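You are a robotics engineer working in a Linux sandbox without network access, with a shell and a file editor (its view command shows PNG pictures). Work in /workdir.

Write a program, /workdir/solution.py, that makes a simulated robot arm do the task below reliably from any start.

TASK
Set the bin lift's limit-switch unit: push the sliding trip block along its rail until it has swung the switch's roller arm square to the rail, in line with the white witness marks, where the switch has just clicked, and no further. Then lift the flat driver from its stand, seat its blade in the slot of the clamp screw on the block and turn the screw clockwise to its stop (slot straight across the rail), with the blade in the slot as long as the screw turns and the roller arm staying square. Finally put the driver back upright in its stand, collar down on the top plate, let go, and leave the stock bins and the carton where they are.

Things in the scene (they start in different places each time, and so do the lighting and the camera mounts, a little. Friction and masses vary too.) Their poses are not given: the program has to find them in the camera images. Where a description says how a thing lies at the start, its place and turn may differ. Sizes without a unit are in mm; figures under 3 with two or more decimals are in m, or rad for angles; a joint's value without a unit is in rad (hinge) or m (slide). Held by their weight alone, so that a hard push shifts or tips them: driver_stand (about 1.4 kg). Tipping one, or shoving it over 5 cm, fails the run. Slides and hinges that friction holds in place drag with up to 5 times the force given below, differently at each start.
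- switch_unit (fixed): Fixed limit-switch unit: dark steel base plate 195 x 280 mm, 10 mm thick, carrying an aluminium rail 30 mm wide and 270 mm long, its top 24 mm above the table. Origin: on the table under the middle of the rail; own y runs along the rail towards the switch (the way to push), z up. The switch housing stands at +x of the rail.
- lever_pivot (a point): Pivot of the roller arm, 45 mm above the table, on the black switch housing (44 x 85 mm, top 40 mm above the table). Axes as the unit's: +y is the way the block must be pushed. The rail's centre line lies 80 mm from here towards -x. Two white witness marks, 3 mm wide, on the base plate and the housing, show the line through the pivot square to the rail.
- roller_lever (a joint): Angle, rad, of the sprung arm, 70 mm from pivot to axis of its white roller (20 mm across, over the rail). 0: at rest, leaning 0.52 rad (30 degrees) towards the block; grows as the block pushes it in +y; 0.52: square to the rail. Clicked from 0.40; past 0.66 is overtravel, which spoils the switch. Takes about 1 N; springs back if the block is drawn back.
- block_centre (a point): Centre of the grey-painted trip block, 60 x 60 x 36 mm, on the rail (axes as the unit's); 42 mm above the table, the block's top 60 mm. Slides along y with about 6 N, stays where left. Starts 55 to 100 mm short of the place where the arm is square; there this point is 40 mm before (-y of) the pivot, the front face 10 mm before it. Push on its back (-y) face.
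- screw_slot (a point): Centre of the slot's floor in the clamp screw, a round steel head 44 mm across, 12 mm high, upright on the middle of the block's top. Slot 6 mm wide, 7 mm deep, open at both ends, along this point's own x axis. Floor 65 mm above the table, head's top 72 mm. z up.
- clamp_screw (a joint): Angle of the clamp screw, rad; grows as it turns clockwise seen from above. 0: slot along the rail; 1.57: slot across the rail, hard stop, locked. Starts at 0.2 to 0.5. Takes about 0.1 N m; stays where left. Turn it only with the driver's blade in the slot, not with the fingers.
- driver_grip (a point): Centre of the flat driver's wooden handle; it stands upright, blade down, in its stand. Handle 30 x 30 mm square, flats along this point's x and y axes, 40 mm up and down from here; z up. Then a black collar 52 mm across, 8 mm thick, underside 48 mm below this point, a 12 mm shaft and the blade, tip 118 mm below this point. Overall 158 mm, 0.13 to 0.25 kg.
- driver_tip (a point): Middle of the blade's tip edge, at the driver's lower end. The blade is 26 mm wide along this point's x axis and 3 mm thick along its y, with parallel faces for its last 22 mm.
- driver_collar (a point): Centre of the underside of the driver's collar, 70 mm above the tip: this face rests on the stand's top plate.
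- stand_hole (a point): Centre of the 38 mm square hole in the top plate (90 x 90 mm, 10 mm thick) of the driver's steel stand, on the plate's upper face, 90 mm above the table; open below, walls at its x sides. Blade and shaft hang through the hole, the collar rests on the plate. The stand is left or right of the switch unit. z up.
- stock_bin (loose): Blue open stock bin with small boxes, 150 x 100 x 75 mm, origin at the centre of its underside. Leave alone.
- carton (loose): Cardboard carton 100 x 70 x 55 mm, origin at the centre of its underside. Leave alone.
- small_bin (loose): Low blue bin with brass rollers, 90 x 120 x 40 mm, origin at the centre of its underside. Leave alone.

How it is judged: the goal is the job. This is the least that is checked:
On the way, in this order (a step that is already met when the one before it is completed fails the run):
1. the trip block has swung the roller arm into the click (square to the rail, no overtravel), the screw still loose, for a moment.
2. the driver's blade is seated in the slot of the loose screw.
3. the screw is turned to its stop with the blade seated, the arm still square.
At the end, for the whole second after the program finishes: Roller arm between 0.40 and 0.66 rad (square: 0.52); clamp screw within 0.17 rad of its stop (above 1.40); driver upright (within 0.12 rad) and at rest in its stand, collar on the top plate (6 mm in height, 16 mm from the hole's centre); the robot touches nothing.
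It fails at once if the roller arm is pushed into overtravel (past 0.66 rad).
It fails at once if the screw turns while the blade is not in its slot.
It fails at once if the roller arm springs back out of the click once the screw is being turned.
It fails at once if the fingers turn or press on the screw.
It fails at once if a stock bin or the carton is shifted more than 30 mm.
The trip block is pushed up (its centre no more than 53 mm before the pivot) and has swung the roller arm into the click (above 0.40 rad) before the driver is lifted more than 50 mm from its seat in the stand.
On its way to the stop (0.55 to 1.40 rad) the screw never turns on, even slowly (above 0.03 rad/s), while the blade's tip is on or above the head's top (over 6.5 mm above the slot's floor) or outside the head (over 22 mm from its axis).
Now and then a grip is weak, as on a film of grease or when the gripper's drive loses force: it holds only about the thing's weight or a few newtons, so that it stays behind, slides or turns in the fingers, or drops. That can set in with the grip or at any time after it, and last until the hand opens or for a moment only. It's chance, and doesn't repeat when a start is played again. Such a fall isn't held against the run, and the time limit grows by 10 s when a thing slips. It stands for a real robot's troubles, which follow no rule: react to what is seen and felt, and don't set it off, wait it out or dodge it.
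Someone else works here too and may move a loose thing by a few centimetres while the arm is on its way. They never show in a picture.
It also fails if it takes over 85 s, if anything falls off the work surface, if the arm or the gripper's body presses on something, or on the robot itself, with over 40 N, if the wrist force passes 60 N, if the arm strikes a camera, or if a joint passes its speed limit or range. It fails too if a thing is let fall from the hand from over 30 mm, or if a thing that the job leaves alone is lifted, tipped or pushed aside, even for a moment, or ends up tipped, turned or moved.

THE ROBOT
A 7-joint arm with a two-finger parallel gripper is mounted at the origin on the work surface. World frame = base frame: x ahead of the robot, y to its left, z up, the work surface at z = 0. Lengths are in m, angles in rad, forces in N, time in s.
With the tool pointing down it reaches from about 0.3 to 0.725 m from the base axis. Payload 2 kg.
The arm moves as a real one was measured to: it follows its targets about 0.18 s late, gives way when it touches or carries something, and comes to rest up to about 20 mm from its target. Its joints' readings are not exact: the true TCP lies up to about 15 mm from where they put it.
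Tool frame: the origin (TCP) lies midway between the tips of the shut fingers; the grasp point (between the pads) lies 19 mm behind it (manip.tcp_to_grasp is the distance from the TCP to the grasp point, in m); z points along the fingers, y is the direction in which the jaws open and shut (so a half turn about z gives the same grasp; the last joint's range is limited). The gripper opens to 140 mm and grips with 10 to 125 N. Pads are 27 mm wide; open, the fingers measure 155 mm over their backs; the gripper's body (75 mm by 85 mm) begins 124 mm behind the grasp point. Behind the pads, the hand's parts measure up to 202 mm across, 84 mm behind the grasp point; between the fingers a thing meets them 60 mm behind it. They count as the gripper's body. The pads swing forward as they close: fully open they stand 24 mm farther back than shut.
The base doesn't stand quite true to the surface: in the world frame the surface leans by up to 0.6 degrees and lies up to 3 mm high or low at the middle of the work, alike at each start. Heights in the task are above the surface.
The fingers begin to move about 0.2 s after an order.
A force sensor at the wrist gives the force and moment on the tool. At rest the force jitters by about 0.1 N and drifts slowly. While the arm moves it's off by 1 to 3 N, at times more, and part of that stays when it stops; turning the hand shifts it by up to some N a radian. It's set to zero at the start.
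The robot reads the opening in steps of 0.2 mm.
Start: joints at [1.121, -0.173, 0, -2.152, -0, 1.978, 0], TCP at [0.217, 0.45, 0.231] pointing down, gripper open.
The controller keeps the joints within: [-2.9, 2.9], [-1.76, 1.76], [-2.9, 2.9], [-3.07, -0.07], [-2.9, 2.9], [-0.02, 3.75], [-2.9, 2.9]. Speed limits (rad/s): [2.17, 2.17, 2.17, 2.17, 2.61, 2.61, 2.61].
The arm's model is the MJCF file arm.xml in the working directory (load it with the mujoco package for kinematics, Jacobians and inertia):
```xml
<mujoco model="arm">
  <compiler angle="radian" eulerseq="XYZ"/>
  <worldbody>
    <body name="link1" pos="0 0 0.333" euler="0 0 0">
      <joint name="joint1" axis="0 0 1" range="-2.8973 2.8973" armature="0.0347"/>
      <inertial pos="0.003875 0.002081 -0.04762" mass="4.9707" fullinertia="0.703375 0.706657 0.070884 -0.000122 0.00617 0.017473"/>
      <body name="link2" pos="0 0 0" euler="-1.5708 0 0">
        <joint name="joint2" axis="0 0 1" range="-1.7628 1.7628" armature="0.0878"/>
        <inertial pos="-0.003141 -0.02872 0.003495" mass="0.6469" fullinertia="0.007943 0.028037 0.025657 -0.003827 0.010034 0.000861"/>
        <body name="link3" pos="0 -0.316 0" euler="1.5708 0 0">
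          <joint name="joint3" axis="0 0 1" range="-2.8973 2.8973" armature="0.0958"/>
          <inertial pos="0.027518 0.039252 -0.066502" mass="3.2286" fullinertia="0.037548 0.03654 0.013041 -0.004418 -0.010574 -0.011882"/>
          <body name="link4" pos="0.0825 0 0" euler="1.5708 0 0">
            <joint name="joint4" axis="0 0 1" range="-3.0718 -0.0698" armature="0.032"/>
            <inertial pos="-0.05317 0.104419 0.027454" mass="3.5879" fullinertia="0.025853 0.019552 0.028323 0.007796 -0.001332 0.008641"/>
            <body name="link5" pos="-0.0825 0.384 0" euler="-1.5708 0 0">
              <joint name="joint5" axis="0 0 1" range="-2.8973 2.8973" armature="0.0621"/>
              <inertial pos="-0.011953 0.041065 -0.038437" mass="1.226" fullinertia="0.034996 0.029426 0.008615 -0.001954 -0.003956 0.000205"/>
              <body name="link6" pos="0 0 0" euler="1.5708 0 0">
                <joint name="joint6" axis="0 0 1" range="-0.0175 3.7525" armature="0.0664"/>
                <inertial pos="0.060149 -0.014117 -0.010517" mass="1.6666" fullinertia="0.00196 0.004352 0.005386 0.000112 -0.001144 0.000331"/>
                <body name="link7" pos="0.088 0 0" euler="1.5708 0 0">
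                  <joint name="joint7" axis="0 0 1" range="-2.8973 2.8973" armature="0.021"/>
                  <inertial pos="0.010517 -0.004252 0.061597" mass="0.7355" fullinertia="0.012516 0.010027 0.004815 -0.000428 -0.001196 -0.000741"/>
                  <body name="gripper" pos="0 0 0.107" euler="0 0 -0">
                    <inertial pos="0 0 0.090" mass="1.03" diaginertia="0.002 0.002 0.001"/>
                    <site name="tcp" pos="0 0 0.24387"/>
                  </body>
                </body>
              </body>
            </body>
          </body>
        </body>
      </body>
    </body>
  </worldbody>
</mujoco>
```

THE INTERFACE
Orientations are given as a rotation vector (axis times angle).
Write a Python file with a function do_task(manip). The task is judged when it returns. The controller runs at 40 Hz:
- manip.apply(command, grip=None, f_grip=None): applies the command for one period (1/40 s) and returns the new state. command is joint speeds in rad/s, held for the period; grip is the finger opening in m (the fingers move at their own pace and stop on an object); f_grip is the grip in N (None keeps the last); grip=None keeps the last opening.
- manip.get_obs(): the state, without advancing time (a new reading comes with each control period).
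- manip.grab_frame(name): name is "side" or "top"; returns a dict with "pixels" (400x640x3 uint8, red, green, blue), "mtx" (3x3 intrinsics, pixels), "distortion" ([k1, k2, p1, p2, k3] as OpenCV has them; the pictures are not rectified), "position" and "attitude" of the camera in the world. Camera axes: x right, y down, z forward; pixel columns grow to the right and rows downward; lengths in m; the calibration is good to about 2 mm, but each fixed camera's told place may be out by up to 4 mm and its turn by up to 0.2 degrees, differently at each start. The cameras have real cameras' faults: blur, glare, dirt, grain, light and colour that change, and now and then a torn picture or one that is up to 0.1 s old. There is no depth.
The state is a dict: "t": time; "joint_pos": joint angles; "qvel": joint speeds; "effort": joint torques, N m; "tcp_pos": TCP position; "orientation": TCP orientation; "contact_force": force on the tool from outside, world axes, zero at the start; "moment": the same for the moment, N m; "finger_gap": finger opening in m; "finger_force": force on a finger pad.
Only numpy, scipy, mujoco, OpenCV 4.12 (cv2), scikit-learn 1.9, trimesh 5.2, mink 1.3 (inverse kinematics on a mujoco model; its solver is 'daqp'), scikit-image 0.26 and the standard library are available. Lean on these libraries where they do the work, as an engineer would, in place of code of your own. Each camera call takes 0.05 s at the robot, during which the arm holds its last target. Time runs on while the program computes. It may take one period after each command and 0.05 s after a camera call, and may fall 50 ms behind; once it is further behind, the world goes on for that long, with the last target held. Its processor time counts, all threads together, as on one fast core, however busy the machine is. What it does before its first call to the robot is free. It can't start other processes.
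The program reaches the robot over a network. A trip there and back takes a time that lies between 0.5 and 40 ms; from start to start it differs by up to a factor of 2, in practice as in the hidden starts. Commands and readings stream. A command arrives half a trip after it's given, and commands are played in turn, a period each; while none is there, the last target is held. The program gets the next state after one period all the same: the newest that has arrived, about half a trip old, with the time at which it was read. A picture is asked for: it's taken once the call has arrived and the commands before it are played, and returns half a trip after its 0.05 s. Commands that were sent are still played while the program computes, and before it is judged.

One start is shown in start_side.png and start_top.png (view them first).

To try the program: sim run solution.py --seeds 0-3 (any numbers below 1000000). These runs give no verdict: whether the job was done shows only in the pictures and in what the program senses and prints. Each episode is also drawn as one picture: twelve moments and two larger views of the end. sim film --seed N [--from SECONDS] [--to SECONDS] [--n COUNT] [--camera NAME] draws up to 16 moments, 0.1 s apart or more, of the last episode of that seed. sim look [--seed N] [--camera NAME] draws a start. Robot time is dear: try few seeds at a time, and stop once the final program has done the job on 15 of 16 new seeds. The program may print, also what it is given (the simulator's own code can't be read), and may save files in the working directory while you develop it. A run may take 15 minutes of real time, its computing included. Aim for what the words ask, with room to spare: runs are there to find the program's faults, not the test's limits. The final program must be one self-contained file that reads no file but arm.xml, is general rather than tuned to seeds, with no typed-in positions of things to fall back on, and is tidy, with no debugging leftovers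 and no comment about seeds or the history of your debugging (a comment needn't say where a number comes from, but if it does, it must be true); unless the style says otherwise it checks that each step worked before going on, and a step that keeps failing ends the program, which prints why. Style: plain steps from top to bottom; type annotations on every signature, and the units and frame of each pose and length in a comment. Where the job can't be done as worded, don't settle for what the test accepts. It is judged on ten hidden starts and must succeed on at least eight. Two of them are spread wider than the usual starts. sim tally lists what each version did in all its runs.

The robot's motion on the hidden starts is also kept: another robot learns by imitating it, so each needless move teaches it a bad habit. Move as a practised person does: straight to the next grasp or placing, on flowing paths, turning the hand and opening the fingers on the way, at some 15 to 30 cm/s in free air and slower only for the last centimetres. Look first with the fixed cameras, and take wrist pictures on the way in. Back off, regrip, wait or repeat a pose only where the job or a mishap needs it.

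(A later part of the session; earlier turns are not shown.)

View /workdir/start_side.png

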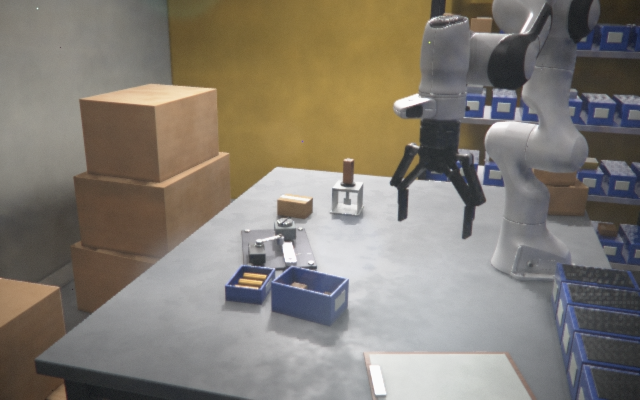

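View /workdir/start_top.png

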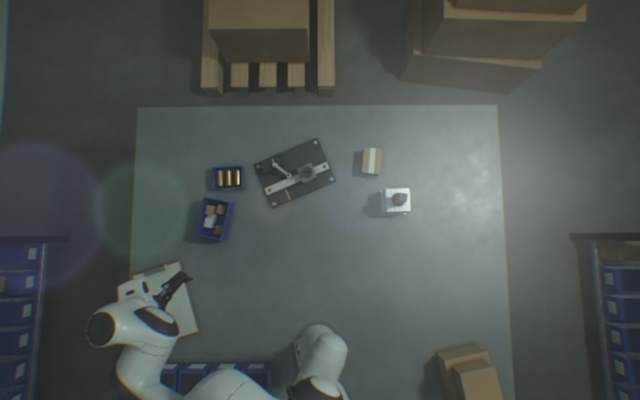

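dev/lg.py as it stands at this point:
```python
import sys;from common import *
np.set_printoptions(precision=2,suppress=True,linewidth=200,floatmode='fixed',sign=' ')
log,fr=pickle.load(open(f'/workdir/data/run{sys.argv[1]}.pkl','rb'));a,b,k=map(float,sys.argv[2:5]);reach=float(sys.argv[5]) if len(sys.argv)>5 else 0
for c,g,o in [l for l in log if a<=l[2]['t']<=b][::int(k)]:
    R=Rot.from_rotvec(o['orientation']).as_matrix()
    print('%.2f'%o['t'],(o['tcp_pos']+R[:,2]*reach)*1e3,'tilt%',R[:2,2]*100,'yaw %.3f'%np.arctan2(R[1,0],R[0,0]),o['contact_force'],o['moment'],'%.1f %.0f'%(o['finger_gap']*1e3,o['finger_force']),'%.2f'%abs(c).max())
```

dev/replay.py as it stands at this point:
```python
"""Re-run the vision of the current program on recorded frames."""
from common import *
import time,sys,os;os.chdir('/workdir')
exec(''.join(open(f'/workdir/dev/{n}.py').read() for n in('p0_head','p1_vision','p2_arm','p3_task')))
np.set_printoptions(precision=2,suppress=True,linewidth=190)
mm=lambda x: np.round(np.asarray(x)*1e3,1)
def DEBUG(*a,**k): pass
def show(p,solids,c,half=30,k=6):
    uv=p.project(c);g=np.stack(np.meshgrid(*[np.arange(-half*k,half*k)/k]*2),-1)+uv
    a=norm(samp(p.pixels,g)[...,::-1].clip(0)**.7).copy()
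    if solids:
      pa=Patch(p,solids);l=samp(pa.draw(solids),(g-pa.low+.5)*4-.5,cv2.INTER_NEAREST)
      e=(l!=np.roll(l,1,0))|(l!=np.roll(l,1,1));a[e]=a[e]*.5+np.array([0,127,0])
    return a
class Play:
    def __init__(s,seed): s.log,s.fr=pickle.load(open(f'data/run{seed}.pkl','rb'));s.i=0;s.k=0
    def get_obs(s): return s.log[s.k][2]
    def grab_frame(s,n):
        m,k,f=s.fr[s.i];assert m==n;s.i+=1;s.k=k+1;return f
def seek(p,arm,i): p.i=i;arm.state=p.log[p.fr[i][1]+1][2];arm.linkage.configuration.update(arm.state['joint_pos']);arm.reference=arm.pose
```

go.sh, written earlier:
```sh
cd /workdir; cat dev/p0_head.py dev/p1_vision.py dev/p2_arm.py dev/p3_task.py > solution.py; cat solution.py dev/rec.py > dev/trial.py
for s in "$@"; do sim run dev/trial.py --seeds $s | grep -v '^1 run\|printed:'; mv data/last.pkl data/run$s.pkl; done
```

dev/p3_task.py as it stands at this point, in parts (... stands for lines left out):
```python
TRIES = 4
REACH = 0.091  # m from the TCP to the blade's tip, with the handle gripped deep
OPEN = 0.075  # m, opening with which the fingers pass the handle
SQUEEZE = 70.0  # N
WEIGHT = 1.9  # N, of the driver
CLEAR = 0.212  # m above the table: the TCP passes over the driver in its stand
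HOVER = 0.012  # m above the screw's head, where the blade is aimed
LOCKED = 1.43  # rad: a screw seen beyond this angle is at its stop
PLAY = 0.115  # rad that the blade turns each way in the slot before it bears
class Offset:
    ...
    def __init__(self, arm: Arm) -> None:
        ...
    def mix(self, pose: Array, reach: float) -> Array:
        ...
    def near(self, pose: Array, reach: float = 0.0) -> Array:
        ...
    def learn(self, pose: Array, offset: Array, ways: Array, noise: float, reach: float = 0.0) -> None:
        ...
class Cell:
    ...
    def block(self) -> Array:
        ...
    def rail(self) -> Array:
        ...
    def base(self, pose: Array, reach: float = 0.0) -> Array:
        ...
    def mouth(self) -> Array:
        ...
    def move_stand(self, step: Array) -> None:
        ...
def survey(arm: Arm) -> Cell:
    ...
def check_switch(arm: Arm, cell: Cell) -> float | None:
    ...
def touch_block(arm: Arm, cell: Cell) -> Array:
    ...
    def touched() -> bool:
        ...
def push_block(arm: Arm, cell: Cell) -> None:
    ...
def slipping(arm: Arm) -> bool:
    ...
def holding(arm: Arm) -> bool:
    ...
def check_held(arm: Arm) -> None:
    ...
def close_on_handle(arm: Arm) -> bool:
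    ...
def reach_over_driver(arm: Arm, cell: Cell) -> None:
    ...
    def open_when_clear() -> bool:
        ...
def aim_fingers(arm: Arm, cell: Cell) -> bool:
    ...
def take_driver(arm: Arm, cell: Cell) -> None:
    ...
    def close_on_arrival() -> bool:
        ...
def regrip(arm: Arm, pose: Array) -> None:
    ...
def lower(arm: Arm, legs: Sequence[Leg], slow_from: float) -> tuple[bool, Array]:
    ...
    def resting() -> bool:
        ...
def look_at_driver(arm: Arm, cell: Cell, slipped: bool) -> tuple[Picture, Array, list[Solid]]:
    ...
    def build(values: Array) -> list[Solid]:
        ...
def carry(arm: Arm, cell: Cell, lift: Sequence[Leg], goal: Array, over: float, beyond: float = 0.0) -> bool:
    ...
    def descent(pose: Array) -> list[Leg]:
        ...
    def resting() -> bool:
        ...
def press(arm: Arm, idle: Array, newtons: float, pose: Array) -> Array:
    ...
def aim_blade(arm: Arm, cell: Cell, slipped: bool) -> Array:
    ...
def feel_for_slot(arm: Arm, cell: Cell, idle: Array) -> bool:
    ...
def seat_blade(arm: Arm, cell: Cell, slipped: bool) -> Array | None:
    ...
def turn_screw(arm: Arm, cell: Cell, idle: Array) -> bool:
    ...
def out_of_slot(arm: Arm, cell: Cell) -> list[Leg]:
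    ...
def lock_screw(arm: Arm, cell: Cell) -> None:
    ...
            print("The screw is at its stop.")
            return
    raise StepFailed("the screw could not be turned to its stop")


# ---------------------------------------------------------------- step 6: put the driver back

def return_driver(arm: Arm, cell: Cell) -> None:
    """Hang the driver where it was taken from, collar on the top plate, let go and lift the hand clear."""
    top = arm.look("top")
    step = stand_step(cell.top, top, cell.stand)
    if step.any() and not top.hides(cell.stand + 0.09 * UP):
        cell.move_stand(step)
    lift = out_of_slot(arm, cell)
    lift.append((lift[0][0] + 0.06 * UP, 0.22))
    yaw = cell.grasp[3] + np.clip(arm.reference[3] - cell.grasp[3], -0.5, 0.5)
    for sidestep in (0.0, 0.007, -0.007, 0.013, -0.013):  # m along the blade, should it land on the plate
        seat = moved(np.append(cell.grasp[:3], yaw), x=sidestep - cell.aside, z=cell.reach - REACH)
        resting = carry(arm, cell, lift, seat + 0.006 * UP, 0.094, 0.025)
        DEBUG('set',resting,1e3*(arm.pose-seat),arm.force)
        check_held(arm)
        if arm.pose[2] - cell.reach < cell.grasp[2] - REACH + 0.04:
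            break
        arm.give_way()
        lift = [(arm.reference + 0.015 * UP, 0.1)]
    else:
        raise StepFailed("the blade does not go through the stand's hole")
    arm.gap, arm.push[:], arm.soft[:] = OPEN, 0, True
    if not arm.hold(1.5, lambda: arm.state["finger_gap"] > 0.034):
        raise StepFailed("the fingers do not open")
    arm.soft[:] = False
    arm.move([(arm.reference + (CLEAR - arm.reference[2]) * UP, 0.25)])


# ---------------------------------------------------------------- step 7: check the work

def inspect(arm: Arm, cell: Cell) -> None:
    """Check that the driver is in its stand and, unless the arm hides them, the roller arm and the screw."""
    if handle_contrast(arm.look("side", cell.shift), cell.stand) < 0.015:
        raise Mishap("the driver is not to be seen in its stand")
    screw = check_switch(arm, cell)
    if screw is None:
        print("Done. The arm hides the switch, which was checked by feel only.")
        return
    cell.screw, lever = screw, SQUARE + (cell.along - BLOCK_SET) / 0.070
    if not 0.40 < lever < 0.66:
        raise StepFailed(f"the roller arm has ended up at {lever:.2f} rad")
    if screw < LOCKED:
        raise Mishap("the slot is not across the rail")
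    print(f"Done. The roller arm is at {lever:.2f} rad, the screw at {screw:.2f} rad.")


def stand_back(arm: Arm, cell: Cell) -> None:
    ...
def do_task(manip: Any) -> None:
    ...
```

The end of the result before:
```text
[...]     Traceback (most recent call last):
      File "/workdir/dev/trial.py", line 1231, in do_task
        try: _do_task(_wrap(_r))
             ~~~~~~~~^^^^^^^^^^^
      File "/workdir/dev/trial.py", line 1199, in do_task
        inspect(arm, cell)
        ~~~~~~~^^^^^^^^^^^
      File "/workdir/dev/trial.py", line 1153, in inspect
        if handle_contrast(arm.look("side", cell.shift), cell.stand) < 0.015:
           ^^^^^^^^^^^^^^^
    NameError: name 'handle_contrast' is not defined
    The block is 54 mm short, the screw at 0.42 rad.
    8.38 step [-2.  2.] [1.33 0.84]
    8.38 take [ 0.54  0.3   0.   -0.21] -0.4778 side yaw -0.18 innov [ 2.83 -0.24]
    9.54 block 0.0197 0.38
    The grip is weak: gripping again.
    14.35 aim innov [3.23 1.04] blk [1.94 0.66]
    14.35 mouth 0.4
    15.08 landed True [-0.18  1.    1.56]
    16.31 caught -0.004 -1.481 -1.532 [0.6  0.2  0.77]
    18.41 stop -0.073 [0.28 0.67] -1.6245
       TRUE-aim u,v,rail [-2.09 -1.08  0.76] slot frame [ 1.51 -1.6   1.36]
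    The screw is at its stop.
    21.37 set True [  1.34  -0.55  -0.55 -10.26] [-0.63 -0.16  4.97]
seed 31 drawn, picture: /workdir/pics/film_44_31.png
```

```bash
cd /workdir && sed -i 's/if handle_contrast(arm.look("side", cell.shift), cell.stand) < 0.015:/if not shows_handle(arm.look("side", cell.shift), cell.stand):/' dev/p3_task.py && cat > dev/names.py <<'E'
import sys,symtable,builtins,ast,re
src=open(sys.argv[1]).read();t=symtable.symtable(src,'x','exec');top={s.get_name() for s in t.get_symbols() if s.is_assigned() or s.is_imported() or s.is_namespace()}|{'_r'}
bad=set()
def go(t):
    for s in t.get_symbols():
        if s.is_global() and s.is_referenced() and s.get_name() not in top and not hasattr(builtins,s.get_name()): bad.add(s.get_name())
    for c in t.get_children(): go(c)
go(t)
if len(sys.argv)>2:
    print('unused',[n for n in top if len(re.findall(r'\b'+n+r'\b',src))<2])
    print('long',[i+1 for i,l in enumerate(src.split('\n')) if len(l)>120])
    print('unannotated',[f.name for f in ast.walk(ast.parse(src)) if isinstance(f,ast.FunctionDef) and (f.returns is None or any(a.annotation is None and a.arg!='self' for a in f.args.args))])
if bad: print('UNDEFINED',bad);sys.exit(1)
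E
sed -i '1a python dev/names.py dev/trial.py || exit 1' dev/go.sh; bash dev/go.sh; python dev/lg.py 31 9.3 12.5 3; python dev/lg.py 31 20.4 22.6 3
```

View /workdir/pics/film_44_31.png

```text
9.32 [ 539.54  297.04  117.68] tilt% [-0.13 -0.16] yaw -0.273 [ 0.18 -0.95 -1.15] [ 0.03  0.06  0.00] 75.1 0 0.01
9.39 [ 539.55  297.05  113.10] tilt% [-0.08 -0.13] yaw -0.273 [ 0.00 -0.66 -1.03] [ 0.02  0.06  0.01] 75.1 0 0.21
9.47 [ 539.56  297.04  112.22] tilt% [-0.02 -0.10] yaw -0.274 [ 0.15 -0.32  0.07] [ 0.05  0.05  0.01] 75.1 0 0.09
9.59 [ 539.81  297.20  112.67] tilt% [ 0.07 -0.04] yaw -0.274 [ 0.10 -0.40 -0.00] [ 0.04  0.06  0.00] 65.0 0 0.21
9.67 [ 539.86  297.21  112.79] tilt% [ 0.09 -0.04] yaw -0.274 [ 0.07 -0.36  0.18] [ 0.04  0.04  0.01] 46.5 0 0.39
9.74 [ 539.93  297.31  112.99] tilt% [ 0.12 -0.01] yaw -0.274 [ 0.44  0.58  0.72] [ 0.23  0.03  0.01] 29.7 68 0.05
9.82 [ 539.92  297.33  113.26] tilt% [ 0.15  0.01] yaw -0.274 [ 0.40 -0.56 -1.33] [-0.02  0.02  0.02] 29.6 67 0.07
9.89 [ 539.71  297.20  113.06] tilt% [ 0.11 -0.02] yaw -0.274 [ 0.23 -0.56  0.71] [ 0.00  0.04  0.01] 29.6 68 0.43
9.97 [ 539.72  297.22  113.10] tilt% [ 0.11 -0.01] yaw -0.275 [ 0.36 -0.52 -0.30] [ 0.05  0.09  0.01] 29.2 75 0.29
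10.04 [ 539.85  297.28  113.50] tilt% [ 0.17  0.02] yaw -0.275 [-0.04 -0.45 -1.96] [ 0.03  0.09  0.01] 29.9 12 0.46
10.12 [ 540.14  297.46  116.13] tilt% [ 0.31  0.09] yaw -0.276 [-0.28 -0.41 -1.33] [-0.06  0.10  0.01] 29.9 4 0.03
10.19 [ 540.24  297.51  120.84] tilt% [ 0.37  0.13] yaw -0.276 [-0.29 -0.45  0.18] [-0.03  0.07  0.01] 29.9 3 0.06
10.27 [ 540.23  297.49  124.21] tilt% [ 0.41  0.15] yaw -0.276 [ 0.09  0.02  0.24] [ 0.01  0.08  0.01] 29.9 3 0.22
10.34 [ 540.25  297.51  125.23] tilt% [ 0.44  0.17] yaw -0.276 [ 0.03 -0.61  0.47] [-0.04  0.09  0.01] 29.9 3 0.35
10.42 [ 540.17  297.48  124.97] tilt% [ 0.40  0.15] yaw -0.276 [ 0.08 -0.30  0.38] [ 0.04  0.05  0.00] 29.9 3 0.16
10.49 [ 539.87  297.43  123.46] tilt% [ 0.29  0.08] yaw -0.276 [ 0.07 -0.47  1.20] [ 0.16  0.03  0.01] 29.9 3 0.08
10.57 [ 539.73  297.54  119.76] tilt% [ 0.24  0.07] yaw -0.276 [ 0.13 -0.18  0.35] [ 0.14  0.04  0.00] 29.9 3 0.05
10.64 [ 539.62  297.63  115.68] tilt% [ 0.22  0.06] yaw -0.276 [ 0.03 -0.26 -0.68] [ 0.15  0.04  0.00] 29.9 4 0.06
10.72 [ 539.53  297.65  113.46] tilt% [ 0.19  0.04] yaw -0.276 [ 0.22 -0.23 -0.18] [ 0.16  0.04  0.00] 29.9 4 0.12
10.79 [ 539.51  297.64  113.06] tilt% [ 0.17  0.03] yaw -0.276 [ 0.22 -0.08  0.04] [ 0.16  0.03  0.00] 29.9 4 0.10
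10.87 [ 539.47  297.63  112.96] tilt% [ 0.16  0.02] yaw -0.276 [ 0.08 -0.24  0.54] [ 0.16  0.02 -0.00] 29.9 4 0.01
10.94 [ 539.38  297.58  112.70] tilt% [ 0.12 -0.00] yaw -0.276 [ 0.06 -0.28  0.19] [ 0.04  0.07  0.00] 33.9 0 0.03
11.02 [ 539.14  297.45  112.15] tilt% [ 0.03 -0.05] yaw -0.276 [-0.12 -0.48  0.23] [ 0.04  0.07  0.01] 38.0 0 0.05
11.09 [ 538.87  297.30  111.62] tilt% [-0.05 -0.09] yaw -0.276 [ 0.00 -0.22 -0.08] [ 0.05  0.07  0.00] 38.0 0 0.04
11.17 [ 538.74  297.22  111.47] tilt% [-0.08 -0.11] yaw -0.276 [ 0.09 -0.41  0.00] [ 0.04  0.06  0.00] 38.0 0 0.04
11.24 [ 538.73  297.22  111.47] tilt% [-0.08 -0.11] yaw -0.276 [-0.10 -0.37 -0.17] [ 0.03  0.07  0.01] 38.0 0 0.01
11.32 [ 538.74  297.23  111.47] tilt% [-0.08 -0.11] yaw -0.276 [ 0.19 -0.60  0.06] [ 0.03  0.06  0.01] 38.0 0 0.01
11.39 [ 538.73  297.22  111.47] tilt% [-0.08 -0.11] yaw -0.276 [ 0.20 -0.52  0.06] [ 0.04  0.06  0.01] 38.0 0 0.00
11.47 [ 538.73  297.22  111.47] tilt% [-0.08 -0.11] yaw -0.276 [ 0.19 -0.54  0.10] [ 0.04  0.07  0.00] 38.0 0 0.00
11.54 [ 538.73  297.22  111.47] tilt% [-0.08 -0.11] yaw -0.276 [ 0.16 -0.45  0.30] [ 0.04  0.06  0.00] 38.0 0 0.00
11.62 [ 538.79  297.29  111.55] tilt% [-0.07 -0.09] yaw -0.276 [-0.53 -1.37  7.65] [-0.22  0.56  0.05] 29.4 67 0.00
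11.69 [ 538.93  297.38  111.91] tilt% [-0.01 -0.06] yaw -0.276 [-0.36 -0.63 -1.69] [-0.00  0.19 -0.00] 29.4 68 0.06
11.77 [ 538.83  297.32  111.82] tilt% [-0.03 -0.07] yaw -0.276 [ 0.07 -0.59 -1.52] [ 0.01  0.05  0.00] 29.4 68 0.25
11.84 [ 538.84  297.32  111.81] tilt% [-0.03 -0.07] yaw -0.276 [-0.09 -0.39 -1.36] [ 0.04  0.06  0.01] 29.4 68 0.24
11.92 [ 538.92  297.37  112.13] tilt% [ 0.00 -0.05] yaw -0.276 [-0.14 -0.52 -1.80] [ 0.03  0.05  0.01] 29.4 68 0.36
11.99 [ 539.02  297.43  114.54] tilt% [ 0.04 -0.03] yaw -0.276 [-0.35 -0.66 -2.40] [ 0.02  0.05  0.01] 29.4 68 0.47
12.07 [ 539.02  297.41  121.01] tilt% [ 0.03 -0.04] yaw -0.276 [ 0.26 -0.30 -2.82] [ 0.01  0.07  0.01] 29.4 68 0.51
12.14 [ 539.01  297.43  132.39] tilt% [ 0.01 -0.05] yaw -0.276 [-0.68 -0.53 -3.06] [ 0.01  0.06  0.01] 29.4 68 0.49
12.22 [ 539.10  297.46  148.00] tilt% [ 0.06 -0.02] yaw -0.276 [-0.87 -1.42 -1.80] [ 0.02  0.06  0.00] 29.4 68 0.42
12.29 [ 539.17  297.48  165.82] tilt% [ 0.17  0.04] yaw -0.276 [ 0.58 -0.18 -2.32] [ 0.02  0.04  0.00] 29.4 68 0.66
12.37 [ 538.96  297.24  183.02] tilt% [ 0.29  0.10] yaw -0.275 [-0.20 -0.09 -0.78] [ 0.09  0.05 -0.01] 29.4 68 1.17
12.44 [ 538.52  295.26  196.99] tilt% [ 0.35  0.13] yaw -0.259 [ 0.09  1.03 -0.70] [ 0.19  0.08 -0.01] 29.4 68 1.59
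20.42 [ 538.99  293.53  203.80] tilt% [ 0.32  0.23] yaw -0.004 [ 0.20  1.93 -0.54] [ 0.27  0.11  0.01] 29.4 69 0.44
20.49 [ 539.33  297.67  196.28] tilt% [ 0.21  0.17] yaw -0.005 [-0.31  0.70 -0.24] [ 0.21  0.09  0.01] 29.4 69 0.34
20.57 [ 540.68  298.30  187.29] tilt% [ 0.34  0.23] yaw -0.006 [ 0.69  0.08 -0.54] [ 0.09  0.01  0.01] 29.4 69 0.28
20.64 [ 541.37  297.41  177.19] tilt% [ 0.46  0.25] yaw -0.007 [ 0.03 -0.23 -1.35] [-0.02  0.00  0.01] 29.4 69 0.28
20.72 [ 541.07  296.88  166.86] tilt% [ 0.46  0.24] yaw -0.008 [ 0.15 -0.84 -0.84] [ 0.00  0.05  0.01] 29.4 69 0.28
20.79 [ 540.48  296.72  156.80] tilt% [ 0.41  0.21] yaw -0.008 [-0.75 -0.73 -1.25] [ 0.01  0.06  0.01] 29.4 69 0.25
20.87 [ 540.12  296.71  147.11] tilt% [ 0.36  0.19] yaw -0.007 [-0.60 -0.31 -1.43] [ 0.01  0.06  0.01] 29.4 69 0.20
20.94 [ 540.03  296.88  137.94] tilt% [ 0.36  0.19] yaw -0.007 [ 0.13 -0.06 -1.58] [ 0.01  0.07  0.01] 29.4 69 0.14
21.02 [ 540.09  297.07  129.73] tilt% [ 0.37  0.20] yaw -0.007 [-0.26 -0.41 -2.29] [ 0.01  0.06  0.01] 29.4 69 0.09
21.09 [ 540.21  297.15  123.06] tilt% [ 0.38  0.21] yaw -0.007 [ 0.15  0.20 -1.92] [-0.00  0.05  0.01] 29.4 69 0.07
21.17 [ 540.26  297.17  118.23] tilt% [ 0.38  0.21] yaw -0.007 [ 0.14 -0.52 -2.43] [ 0.01  0.05  0.01] 29.4 69 0.07
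21.24 [ 540.25  297.16  115.07] tilt% [ 0.38  0.20] yaw -0.007 [-0.00 -0.02 -1.87] [ 0.01  0.06  0.01] 29.4 69 0.07
21.32 [ 540.20  297.13  112.95] tilt% [ 0.38  0.20] yaw -0.007 [-0.05 -0.54 -1.63] [ 0.02  0.06  0.01] 29.4 69 0.07
21.39 [ 540.41  297.28  111.80] tilt% [ 0.45  0.24] yaw -0.007 [-0.47 -0.27  0.88] [-0.09  0.18 -0.00] 29.4 69 1.62
21.47 [ 540.62  297.42  111.83] tilt% [ 0.51  0.28] yaw -0.006 [-0.68 -0.69  3.21] [-0.18  0.35 -0.00] 29.4 69 0.12
21.54 [ 540.64  297.45  111.86] tilt% [ 0.52  0.28] yaw -0.004 [ 0.04 -0.46  2.28] [-0.07  0.15  0.00] 29.4 69 0.03
21.62 [ 540.62  297.43  111.73] tilt% [ 0.50  0.27] yaw -0.003 [-0.10 -0.60  0.81] [-0.01  0.05  0.01] 33.3 0 0.03
21.69 [ 540.27  297.24  110.62] tilt% [ 0.34  0.19] yaw -0.001 [-0.41 -0.50  0.20] [ 0.01  0.08  0.01] 51.6 0 0.32
21.77 [ 539.77  296.96  109.02] tilt% [ 0.12  0.06] yaw -0.000 [-0.25 -0.44  0.13] [ 0.02  0.06  0.01] 70.3 0 0.48
21.84 [ 539.28  296.76  107.61] tilt% [-0.09 -0.05] yaw 0.000 [ 0.23 -0.66 -0.91] [ 0.01  0.07  0.01] 75.1 0 0.39
21.92 [ 539.50  297.06  108.22] tilt% [-0.02 -0.00] yaw 0.000 [-0.59 -1.02 -1.41] [-0.01  0.07  0.02] 75.1 0 0.53
21.99 [ 539.92  297.58  112.81] tilt% [ 0.07  0.06] yaw 0.001 [-0.17 -0.68 -2.05] [-0.01  0.07  0.01] 75.1 0 0.60
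22.07 [ 540.09  297.89  123.40] tilt% [ 0.07  0.06] yaw 0.001 [ 0.01 -0.03 -2.50] [-0.01  0.07  0.00] 75.1 0 0.58
22.14 [ 540.12  298.04  139.99] tilt% [ 0.07  0.07] yaw 0.001 [ 0.16 -0.35 -1.26] [-0.01  0.06  0.01] 75.1 0 0.46
22.22 [ 540.11  298.07  160.31] tilt% [ 0.15  0.11] yaw 0.001 [-0.36  0.13  0.04] [-0.01  0.06  0.02] 75.1 0 0.31
22.29 [ 540.03  298.02  180.68] tilt% [ 0.28  0.19] yaw 0.001 [-0.02 -0.44  0.97] [ 0.01  0.06  0.00] 75.1 0 0.14
22.37 [ 539.84  297.94  197.29] tilt% [ 0.39  0.24] yaw 0.001 [-0.37  0.27  1.91] [ 0.01  0.07  0.01] 75.1 0 0.03
22.44 [ 539.65  297.83  207.82] tilt% [ 0.38  0.24] yaw 0.001 [-0.30 -0.62  2.10] [ 0.01  0.07  0.01] 75.1 0 0.02
22.52 [ 539.54  297.76  212.04] tilt% [ 0.28  0.19] yaw 0.001 [ 0.10 -0.25  1.25] [ 0.04  0.02  0.01] 75.1 0 0.07
22.59 [ 539.10  297.52  212.03] tilt% [ 0.12  0.10] yaw 0.001 [-0.43 -0.16  0.23] [ 0.01  0.07  0.01] 75.1 0 0.04
```

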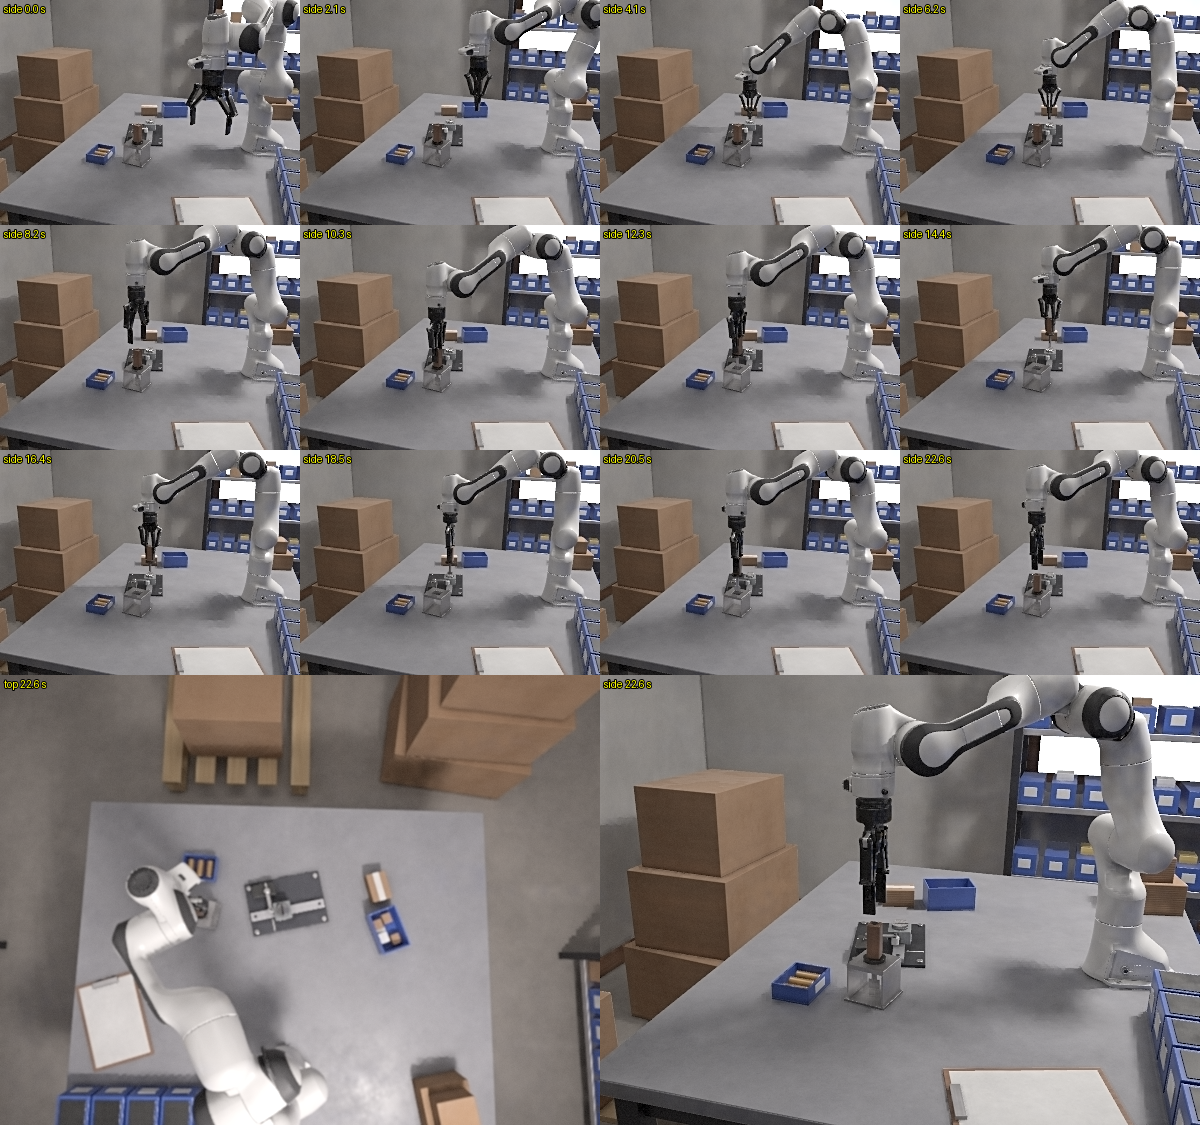

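```bash
cd /workdir && python - <<'E'
s=open('dev/p3_task.py').read()
def rep(a,b):
    global s
    assert s.count(a)==1,a
    s=s.replace(a,b)
rep('''    arm.gap, arm.push[:], arm.soft[:] = OPEN, 0, True
    if not arm.hold(1.5, lambda: arm.state["finger_gap"] > 0.034):
        raise StepFailed("the fingers do not open")
    arm.soft[:] = False
''','''    let_go(arm)


def let_go(arm: Arm) -> None:
    """Stop bearing down, open the fingers and lift the hand clear of the handle."""
    def opened() -> bool:
        return arm.state["finger_gap"] > 0.040

    arm.gap, arm.push[:] = OPEN, 0
    if not (arm.move([(arm.pose, 0.03)], opened) or arm.hold(1.0, opened)):
        raise StepFailed("the fingers do not open")
''')
rep("collar on the top plate, let go and lift the hand clear.","collar on the top plate, and let go.")
# keep helper before its user
a=s.index('def let_go');b=s.index('# ---------------------------------------------------------------- step 7');lg=s[a:b];s=s[:a]+s[b:]
s=s.replace('def return_driver',lg+'def return_driver')
open('dev/p3_task.py','w').write(s)
E
cat > dev/inj.sh <<'E'
# usage: inj.sh file seed
cd /workdir; bash dev/go.sh || exit 1; cat dev/trial.py dev/$1.py > dev/trial_inj.py
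sim run dev/trial_inj.py --seeds $2 | grep -v '^1 run\|printed:'; mv data/last.pkl data/run$2.pkl
E
cat > dev/injA.py <<'E'
# faked READINGS only: finger force reads low from mid-transit until the hand opens (both ways); stand belief 35 mm off
class _W:
    def __init__(s,m): s.m=m;s.weak=False;s.anchor=None;s.n=0
    def fix(s,o):
        return dict(o,finger_force=3.5) if s.weak else o
    def get_obs(s): return s.fix(s.m.get_obs())
    def grab_frame(s,n): return s.m.grab_frame(n)
    def apply(s,c,grip=None,f_grip=None):
        o=s.m.apply(c,grip=grip,f_grip=min(f_grip,70))
        if grip>0: s.weak=False
        key='take' if s.n==0 else 'stop'
        if s.n<2 and key in s.m.notes:
            if s.anchor is None: s.anchor=o['tcp_pos']
            if np.linalg.norm((o['tcp_pos']-s.anchor)[:2])>.09: s.weak=True;s.n+=1;s.anchor=None;print('%.2f FAKE weak'%o['t'])
        return s.fix(o)
_wrap=_W
_survey=survey
def survey(arm):
    c=_survey(arm);d=np.array([.02,-.028,0,0]);print('true stand',c.stand*1e3);c.stand=c.stand+d;c.driver=c.driver+d;return c
E
bash dev/inj.sh injA 32
```

```text
seed 32: ran (32.82 s, 0.59 s of it while the program computed)
  peaks (forces smoothed over 0.04 s; joint_speed as a share of its limit): {'wrist_N': 8.43, 'joint_speed': 0.49}
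    The block is 59 mm short, the screw at 0.28 rad.
    true stand [ 493.07 -435.25    0.     93.62]
    8.32 step [-20.  28.] [14.97  6.61]
    The stand has been moved by 34 mm.
    9.10 step [-2.  8.] [0.68 1.78]
    9.10 take [ 0.49 -0.44  0.    0.09] 0.0293 side yaw -0.02 innov [-2.35 -3.97]
    10.18 block 0.02 0.27
    11.56 FAKE weak
    The grip weakened on the way.
    14.16 inhand [ 0.52 85.76]
    15.24 inhand [ 2.63 86.39]
    15.24 mouth 0.275
    16.25 landed True [-0.45  0.08 -6.01]
    The grip is weak: gripping again.
    18.10 inhand [ 3.15 96.41]
    18.10 mouth 0.275
    19.18 landed True [ 0.16  0.03 -7.87]
    21.02 caught -0.004 -1.4674 0.0745 [-3.25 -0.24  5.73]
    24.62 stop -0.086 [0.47 0.87] 0.0711
       TRUE-aim u,v,rail [ 0.7   0.36 -1.33] slot frame [-1.49  0.37 -0.78]
    The screw is at its stop.
    26.16 FAKE weak
    The grip weakened on the way.
    28.76 inhand [ 0.88 97.32]
    30.13 set True [-0.07  1.07  3.65 -2.01] [-2.47  2.81 11.01]
    Done. The roller arm is at 0.53 rad, the screw at 1.60 rad.
seed 32 drawn, picture: /workdir/pics/film_45_32.png
```

```bash
cd /workdir && cat > dev/injB.py <<'E'
# faked BELIEFS only: first push 13 mm short; stand thought 36 mm off before the return
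_tb=touch_block;_n=[0]
def touch_block(arm,cell):
    r=_tb(arm,cell)
    if not _n[0]: cell.along+=.013
    _n[0]+=1;return r
_rd=return_driver
def return_driver(arm,c):
    d=np.array([-.03,.02,0,0]);p=c.stand[:3]+(0,0,.09);uv=c.top.project(p+d[:3])-c.top.project(p)
    c.top.pixels=cv2.warpAffine(c.top.pixels,np.c_[np.eye(2),uv],(640,400))
    c.stand,c.driver,c.grasp=c.stand+d,c.driver+d,c.grasp+d
    _rd(arm,c)
E
bash dev/inj.sh injB 33
```

```text
seed 33: ran (31.35 s, 0.68 s of it while the program computed)
  peaks (forces smoothed over 0.04 s; joint_speed as a share of its limit): {'wrist_N': 8.28, 'joint_speed': 0.68}
    The block is 82 mm short, the screw at 0.25 rad.
    8.42 step [-2.  4.] [1.24 1.43]
    8.42 take [0.39 0.3  0.   0.03] 0.3311 side yaw 0.31 innov [-0.38  0.84]
    9.53 block 0.0073 0.26
    Mishap: the roller arm is short of the marks.
    18.76 step [-2.  2.] [1.6  0.78]
    18.76 take [0.39 0.3  0.   0.04] 0.3782 side yaw 0.3 innov [-0.13  0.41]
    19.87 block 0.0257 0.28
    22.55 aim innov [ 0.46 -0.03] blk [-0.37  1.41]
    22.55 mouth 0.265
    23.52 landed True [ 0.98  0.25 -4.51]
    25.57 stop -0.065 [0.27 0.65] -0.3115
       TRUE-aim u,v,rail [-0.49 -2.01  0.24] slot frame [ 0.35 -0.39  2.17]
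    The screw is at its stop.
    The stand has been moved by 34 mm.
    28.57 set True [ 0.15 -0.82 -0.55 -8.8 ] [-1.78 -1.31  5.3 ]
    Done. The roller arm is at 0.60 rad, the screw at 1.57 rad.
seed 33 drawn, picture: /workdir/pics/film_46_33.png
```

```bash
cd /workdir && cat > dev/an11.py <<'E'
from replay import *
import io,contextlib
for seed in sys.argv[3:]:
    p=Play(seed);arm=Arm(p);cell=survey(arm);r=cell.rail[:3]
    for c,g,o in p.log:
        if float(sys.argv[1])<o['t']<float(sys.argv[2]) and o['tcp_pos'][2]<.07:
            R=Rotation.from_rotvec(o['orientation']).as_matrix()
            print('%.2f s %.1f z %.1f tilt %.2f F %.1f gap %.1f cmd %.2f'%(o['t'],1e3*(o['tcp_pos']-cell.unit[:3])@r,1e3*o['tcp_pos'][2],100*R[:,2]@r,o['contact_force']@r,1e3*o['finger_gap'],abs(c).max()))
E
cd dev; python an11.py 0 19 33 | awk 'NR%2==0' | tail -95
```

```text
3.83 s -134.9 z 54.0 tilt 0.12 F -0.6 gap 0.0 cmd 0.06
3.88 s -134.4 z 49.6 tilt 0.12 F -0.4 gap 0.0 cmd 0.06
3.93 s -133.8 z 46.6 tilt 0.12 F -0.2 gap 0.0 cmd 0.22
3.98 s -132.9 z 45.1 tilt 0.11 F -0.4 gap 0.0 cmd 0.14
4.03 s -131.7 z 44.7 tilt 0.11 F -0.7 gap 0.0 cmd 0.06
4.08 s -130.4 z 44.8 tilt 0.09 F -0.8 gap 0.0 cmd 0.05
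4.13 s -128.8 z 45.0 tilt 0.08 F -0.4 gap 0.0 cmd 0.06
4.18 s -127.1 z 45.2 tilt 0.07 F -0.4 gap 0.0 cmd 0.05
4.23 s -125.3 z 45.3 tilt 0.06 F -0.5 gap 0.0 cmd 0.05
4.28 s -123.5 z 45.3 tilt 0.06 F -0.5 gap 0.0 cmd 0.05
4.33 s -121.8 z 45.1 tilt 0.05 F -0.3 gap 0.0 cmd 0.05
4.38 s -120.1 z 44.9 tilt 0.06 F -0.2 gap 0.0 cmd 0.05
4.43 s -118.5 z 44.7 tilt 0.06 F -0.2 gap 0.0 cmd 0.05
4.48 s -117.1 z 44.6 tilt 0.06 F -0.1 gap 0.0 cmd 0.05
4.53 s -115.6 z 44.5 tilt 0.06 F 0.2 gap 0.0 cmd 0.05
4.58 s -114.2 z 44.4 tilt 0.06 F -0.3 gap 0.0 cmd 0.05
4.63 s -112.9 z 44.5 tilt 0.05 F -0.2 gap 0.0 cmd 0.05
4.68 s -112.1 z 44.5 tilt -0.04 F -3.3 gap -0.0 cmd 0.05
4.73 s -112.1 z 44.5 tilt -0.10 F -2.5 gap 0.0 cmd 0.11
4.78 s -112.0 z 44.5 tilt -0.13 F -2.9 gap -0.0 cmd 0.07
4.83 s -111.9 z 44.6 tilt -0.16 F -4.6 gap -0.0 cmd 0.55
4.88 s -111.8 z 44.6 tilt -0.18 F -5.4 gap -0.0 cmd 0.19
4.93 s -111.6 z 44.5 tilt -0.20 F -7.6 gap -0.0 cmd 0.14
4.98 s -110.2 z 44.5 tilt -0.21 F -8.6 gap -0.0 cmd 0.09
5.03 s -107.3 z 44.5 tilt -0.21 F -8.9 gap -0.0 cmd 0.10
5.08 s -103.4 z 44.5 tilt -0.22 F -7.8 gap -0.0 cmd 0.12
5.13 s -99.0 z 44.4 tilt -0.21 F -7.8 gap -0.0 cmd 0.15
5.18 s -94.6 z 44.4 tilt -0.19 F -7.7 gap -0.0 cmd 0.16
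5.23 s -90.2 z 44.3 tilt -0.17 F -7.9 gap -0.0 cmd 0.14
5.28 s -85.8 z 44.3 tilt -0.16 F -7.9 gap -0.0 cmd 0.13
5.33 s -81.7 z 44.2 tilt -0.15 F -7.8 gap -0.0 cmd 0.13
5.38 s -77.7 z 44.2 tilt -0.16 F -7.4 gap -0.0 cmd 0.13
5.43 s -73.9 z 44.2 tilt -0.17 F -7.7 gap 0.0 cmd 0.12
5.48 s -70.2 z 44.2 tilt -0.17 F -7.7 gap 0.0 cmd 0.10
5.53 s -66.6 z 44.1 tilt -0.17 F -7.2 gap 0.0 cmd 0.08
5.58 s -63.2 z 44.1 tilt -0.17 F -8.3 gap 0.0 cmd 0.07
5.63 s -60.1 z 44.1 tilt -0.17 F -7.9 gap 0.0 cmd 0.08
5.68 s -57.4 z 44.0 tilt -0.18 F -7.6 gap 0.0 cmd 0.07
5.73 s -54.9 z 44.0 tilt -0.18 F -7.5 gap 0.0 cmd 0.06
5.78 s -52.6 z 44.0 tilt -0.18 F -7.7 gap 0.0 cmd 0.05
5.83 s -50.5 z 44.0 tilt -0.17 F -7.3 gap 0.0 cmd 0.03
5.88 s -48.5 z 44.0 tilt -0.17 F -7.5 gap 0.0 cmd 0.03
5.93 s -46.7 z 44.0 tilt -0.16 F -7.4 gap 0.0 cmd 0.03
5.98 s -45.2 z 44.0 tilt -0.16 F -7.1 gap 0.0 cmd 0.02
6.03 s -43.9 z 43.9 tilt -0.15 F -7.1 gap 0.0 cmd 1.06
6.08 s -42.9 z 43.9 tilt -0.15 F -7.0 gap 0.0 cmd 0.17
6.13 s -42.2 z 43.9 tilt -0.15 F -5.2 gap 0.0 cmd 0.12
6.18 s -42.4 z 43.9 tilt -0.14 F -2.4 gap 0.0 cmd 0.28
6.23 s -42.4 z 43.9 tilt -0.14 F -2.5 gap 0.0 cmd 0.33
6.28 s -42.5 z 43.9 tilt -0.14 F -1.3 gap 0.0 cmd 0.26
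6.33 s -42.6 z 44.1 tilt -0.14 F -0.7 gap 0.0 cmd 0.31
6.38 s -42.6 z 44.8 tilt -0.13 F -0.5 gap 0.0 cmd 0.42
6.43 s -42.8 z 46.5 tilt -0.12 F -0.0 gap 0.0 cmd 0.52
6.48 s -43.1 z 49.8 tilt -0.11 F -0.1 gap 0.0 cmd 0.56
6.53 s -43.7 z 55.3 tilt -0.10 F 0.3 gap 0.0 cmd 0.95
6.58 s -44.3 z 63.3 tilt -0.09 F 0.3 gap 0.0 cmd 0.63
15.05 s -63.2 z 66.5 tilt 0.10 F -0.2 gap 0.0 cmd 0.10
15.10 s -62.9 z 59.7 tilt 0.10 F -0.4 gap 0.0 cmd 0.08
15.15 s -62.6 z 53.9 tilt 0.10 F -0.4 gap 0.0 cmd 0.06
15.20 s -62.2 z 49.5 tilt 0.10 F -0.5 gap 0.0 cmd 0.06
15.25 s -61.6 z 46.5 tilt 0.10 F -0.3 gap 0.0 cmd 0.06
15.30 s -60.6 z 45.1 tilt 0.10 F -0.3 gap 0.0 cmd 0.20
15.35 s -59.4 z 44.7 tilt 0.09 F -0.4 gap 0.0 cmd 0.06
15.40 s -57.9 z 44.7 tilt 0.08 F -0.2 gap 0.0 cmd 0.05
15.45 s -56.2 z 44.8 tilt 0.07 F -0.1 gap 0.0 cmd 0.05
15.50 s -54.5 z 44.9 tilt 0.06 F -0.1 gap 0.0 cmd 0.05
15.55 s -52.7 z 44.9 tilt 0.06 F 0.0 gap 0.0 cmd 0.05
15.60 s -51.0 z 44.9 tilt 0.05 F -0.5 gap 0.0 cmd 0.05
15.65 s -49.4 z 44.7 tilt 0.05 F -0.3 gap 0.0 cmd 0.05
15.70 s -47.8 z 44.5 tilt 0.05 F -0.2 gap 0.0 cmd 0.05
15.75 s -46.3 z 44.4 tilt 0.05 F -0.3 gap 0.0 cmd 0.05
15.80 s -44.9 z 44.2 tilt 0.05 F -0.2 gap 0.0 cmd 0.05
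15.85 s -43.6 z 44.2 tilt 0.05 F 0.2 gap 0.0 cmd 0.05
15.90 s -42.3 z 44.2 tilt 0.04 F -5.0 gap 0.0 cmd 0.05
15.95 s -42.4 z 44.2 tilt -0.03 F -1.0 gap 0.0 cmd 0.24
16.00 s -42.2 z 44.2 tilt -0.05 F -3.3 gap -0.0 cmd 0.12
16.05 s -41.9 z 44.2 tilt -0.07 F -7.3 gap -0.0 cmd 0.08
16.10 s -41.4 z 44.2 tilt -0.09 F -7.4 gap -0.0 cmd 0.09
16.15 s -40.4 z 44.2 tilt -0.09 F -8.2 gap 0.0 cmd 0.10
16.20 s -38.9 z 44.2 tilt -0.08 F -8.1 gap -0.0 cmd 0.07
16.25 s -36.9 z 44.2 tilt -0.08 F -8.7 gap -0.0 cmd 0.05
16.30 s -34.6 z 44.1 tilt -0.07 F -8.5 gap -0.0 cmd 0.04
16.35 s -31.8 z 44.1 tilt -0.01 F -8.6 gap -0.0 cmd 0.05
16.40 s -29.0 z 44.1 tilt 0.09 F -8.0 gap -0.0 cmd 0.68
16.45 s -26.3 z 44.0 tilt 0.19 F -7.7 gap -0.0 cmd 0.43
16.50 s -24.5 z 44.0 tilt 0.22 F -5.3 gap -0.0 cmd 0.22
16.55 s -24.3 z 44.0 tilt 0.21 F -2.6 gap -0.0 cmd 0.23
16.60 s -24.4 z 44.0 tilt 0.21 F -1.3 gap -0.0 cmd 0.37
16.65 s -24.6 z 44.0 tilt 0.21 F -0.1 gap 0.0 cmd 0.39
16.70 s -24.7 z 44.2 tilt 0.20 F 0.1 gap 0.0 cmd 0.32
16.75 s -25.2 z 44.9 tilt 0.19 F 0.1 gap 0.0 cmd 0.42
16.80 s -25.9 z 46.5 tilt 0.17 F -0.1 gap 0.0 cmd 0.52
16.85 s -26.8 z 49.7 tilt 0.16 F 0.3 gap 0.0 cmd 0.57
16.90 s -27.7 z 55.1 tilt 0.17 F 0.0 gap 0.0 cmd 0.79
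16.95 s -28.6 z 63.0 tilt 0.19 F -0.7 gap 0.0 cmd 0.57
```

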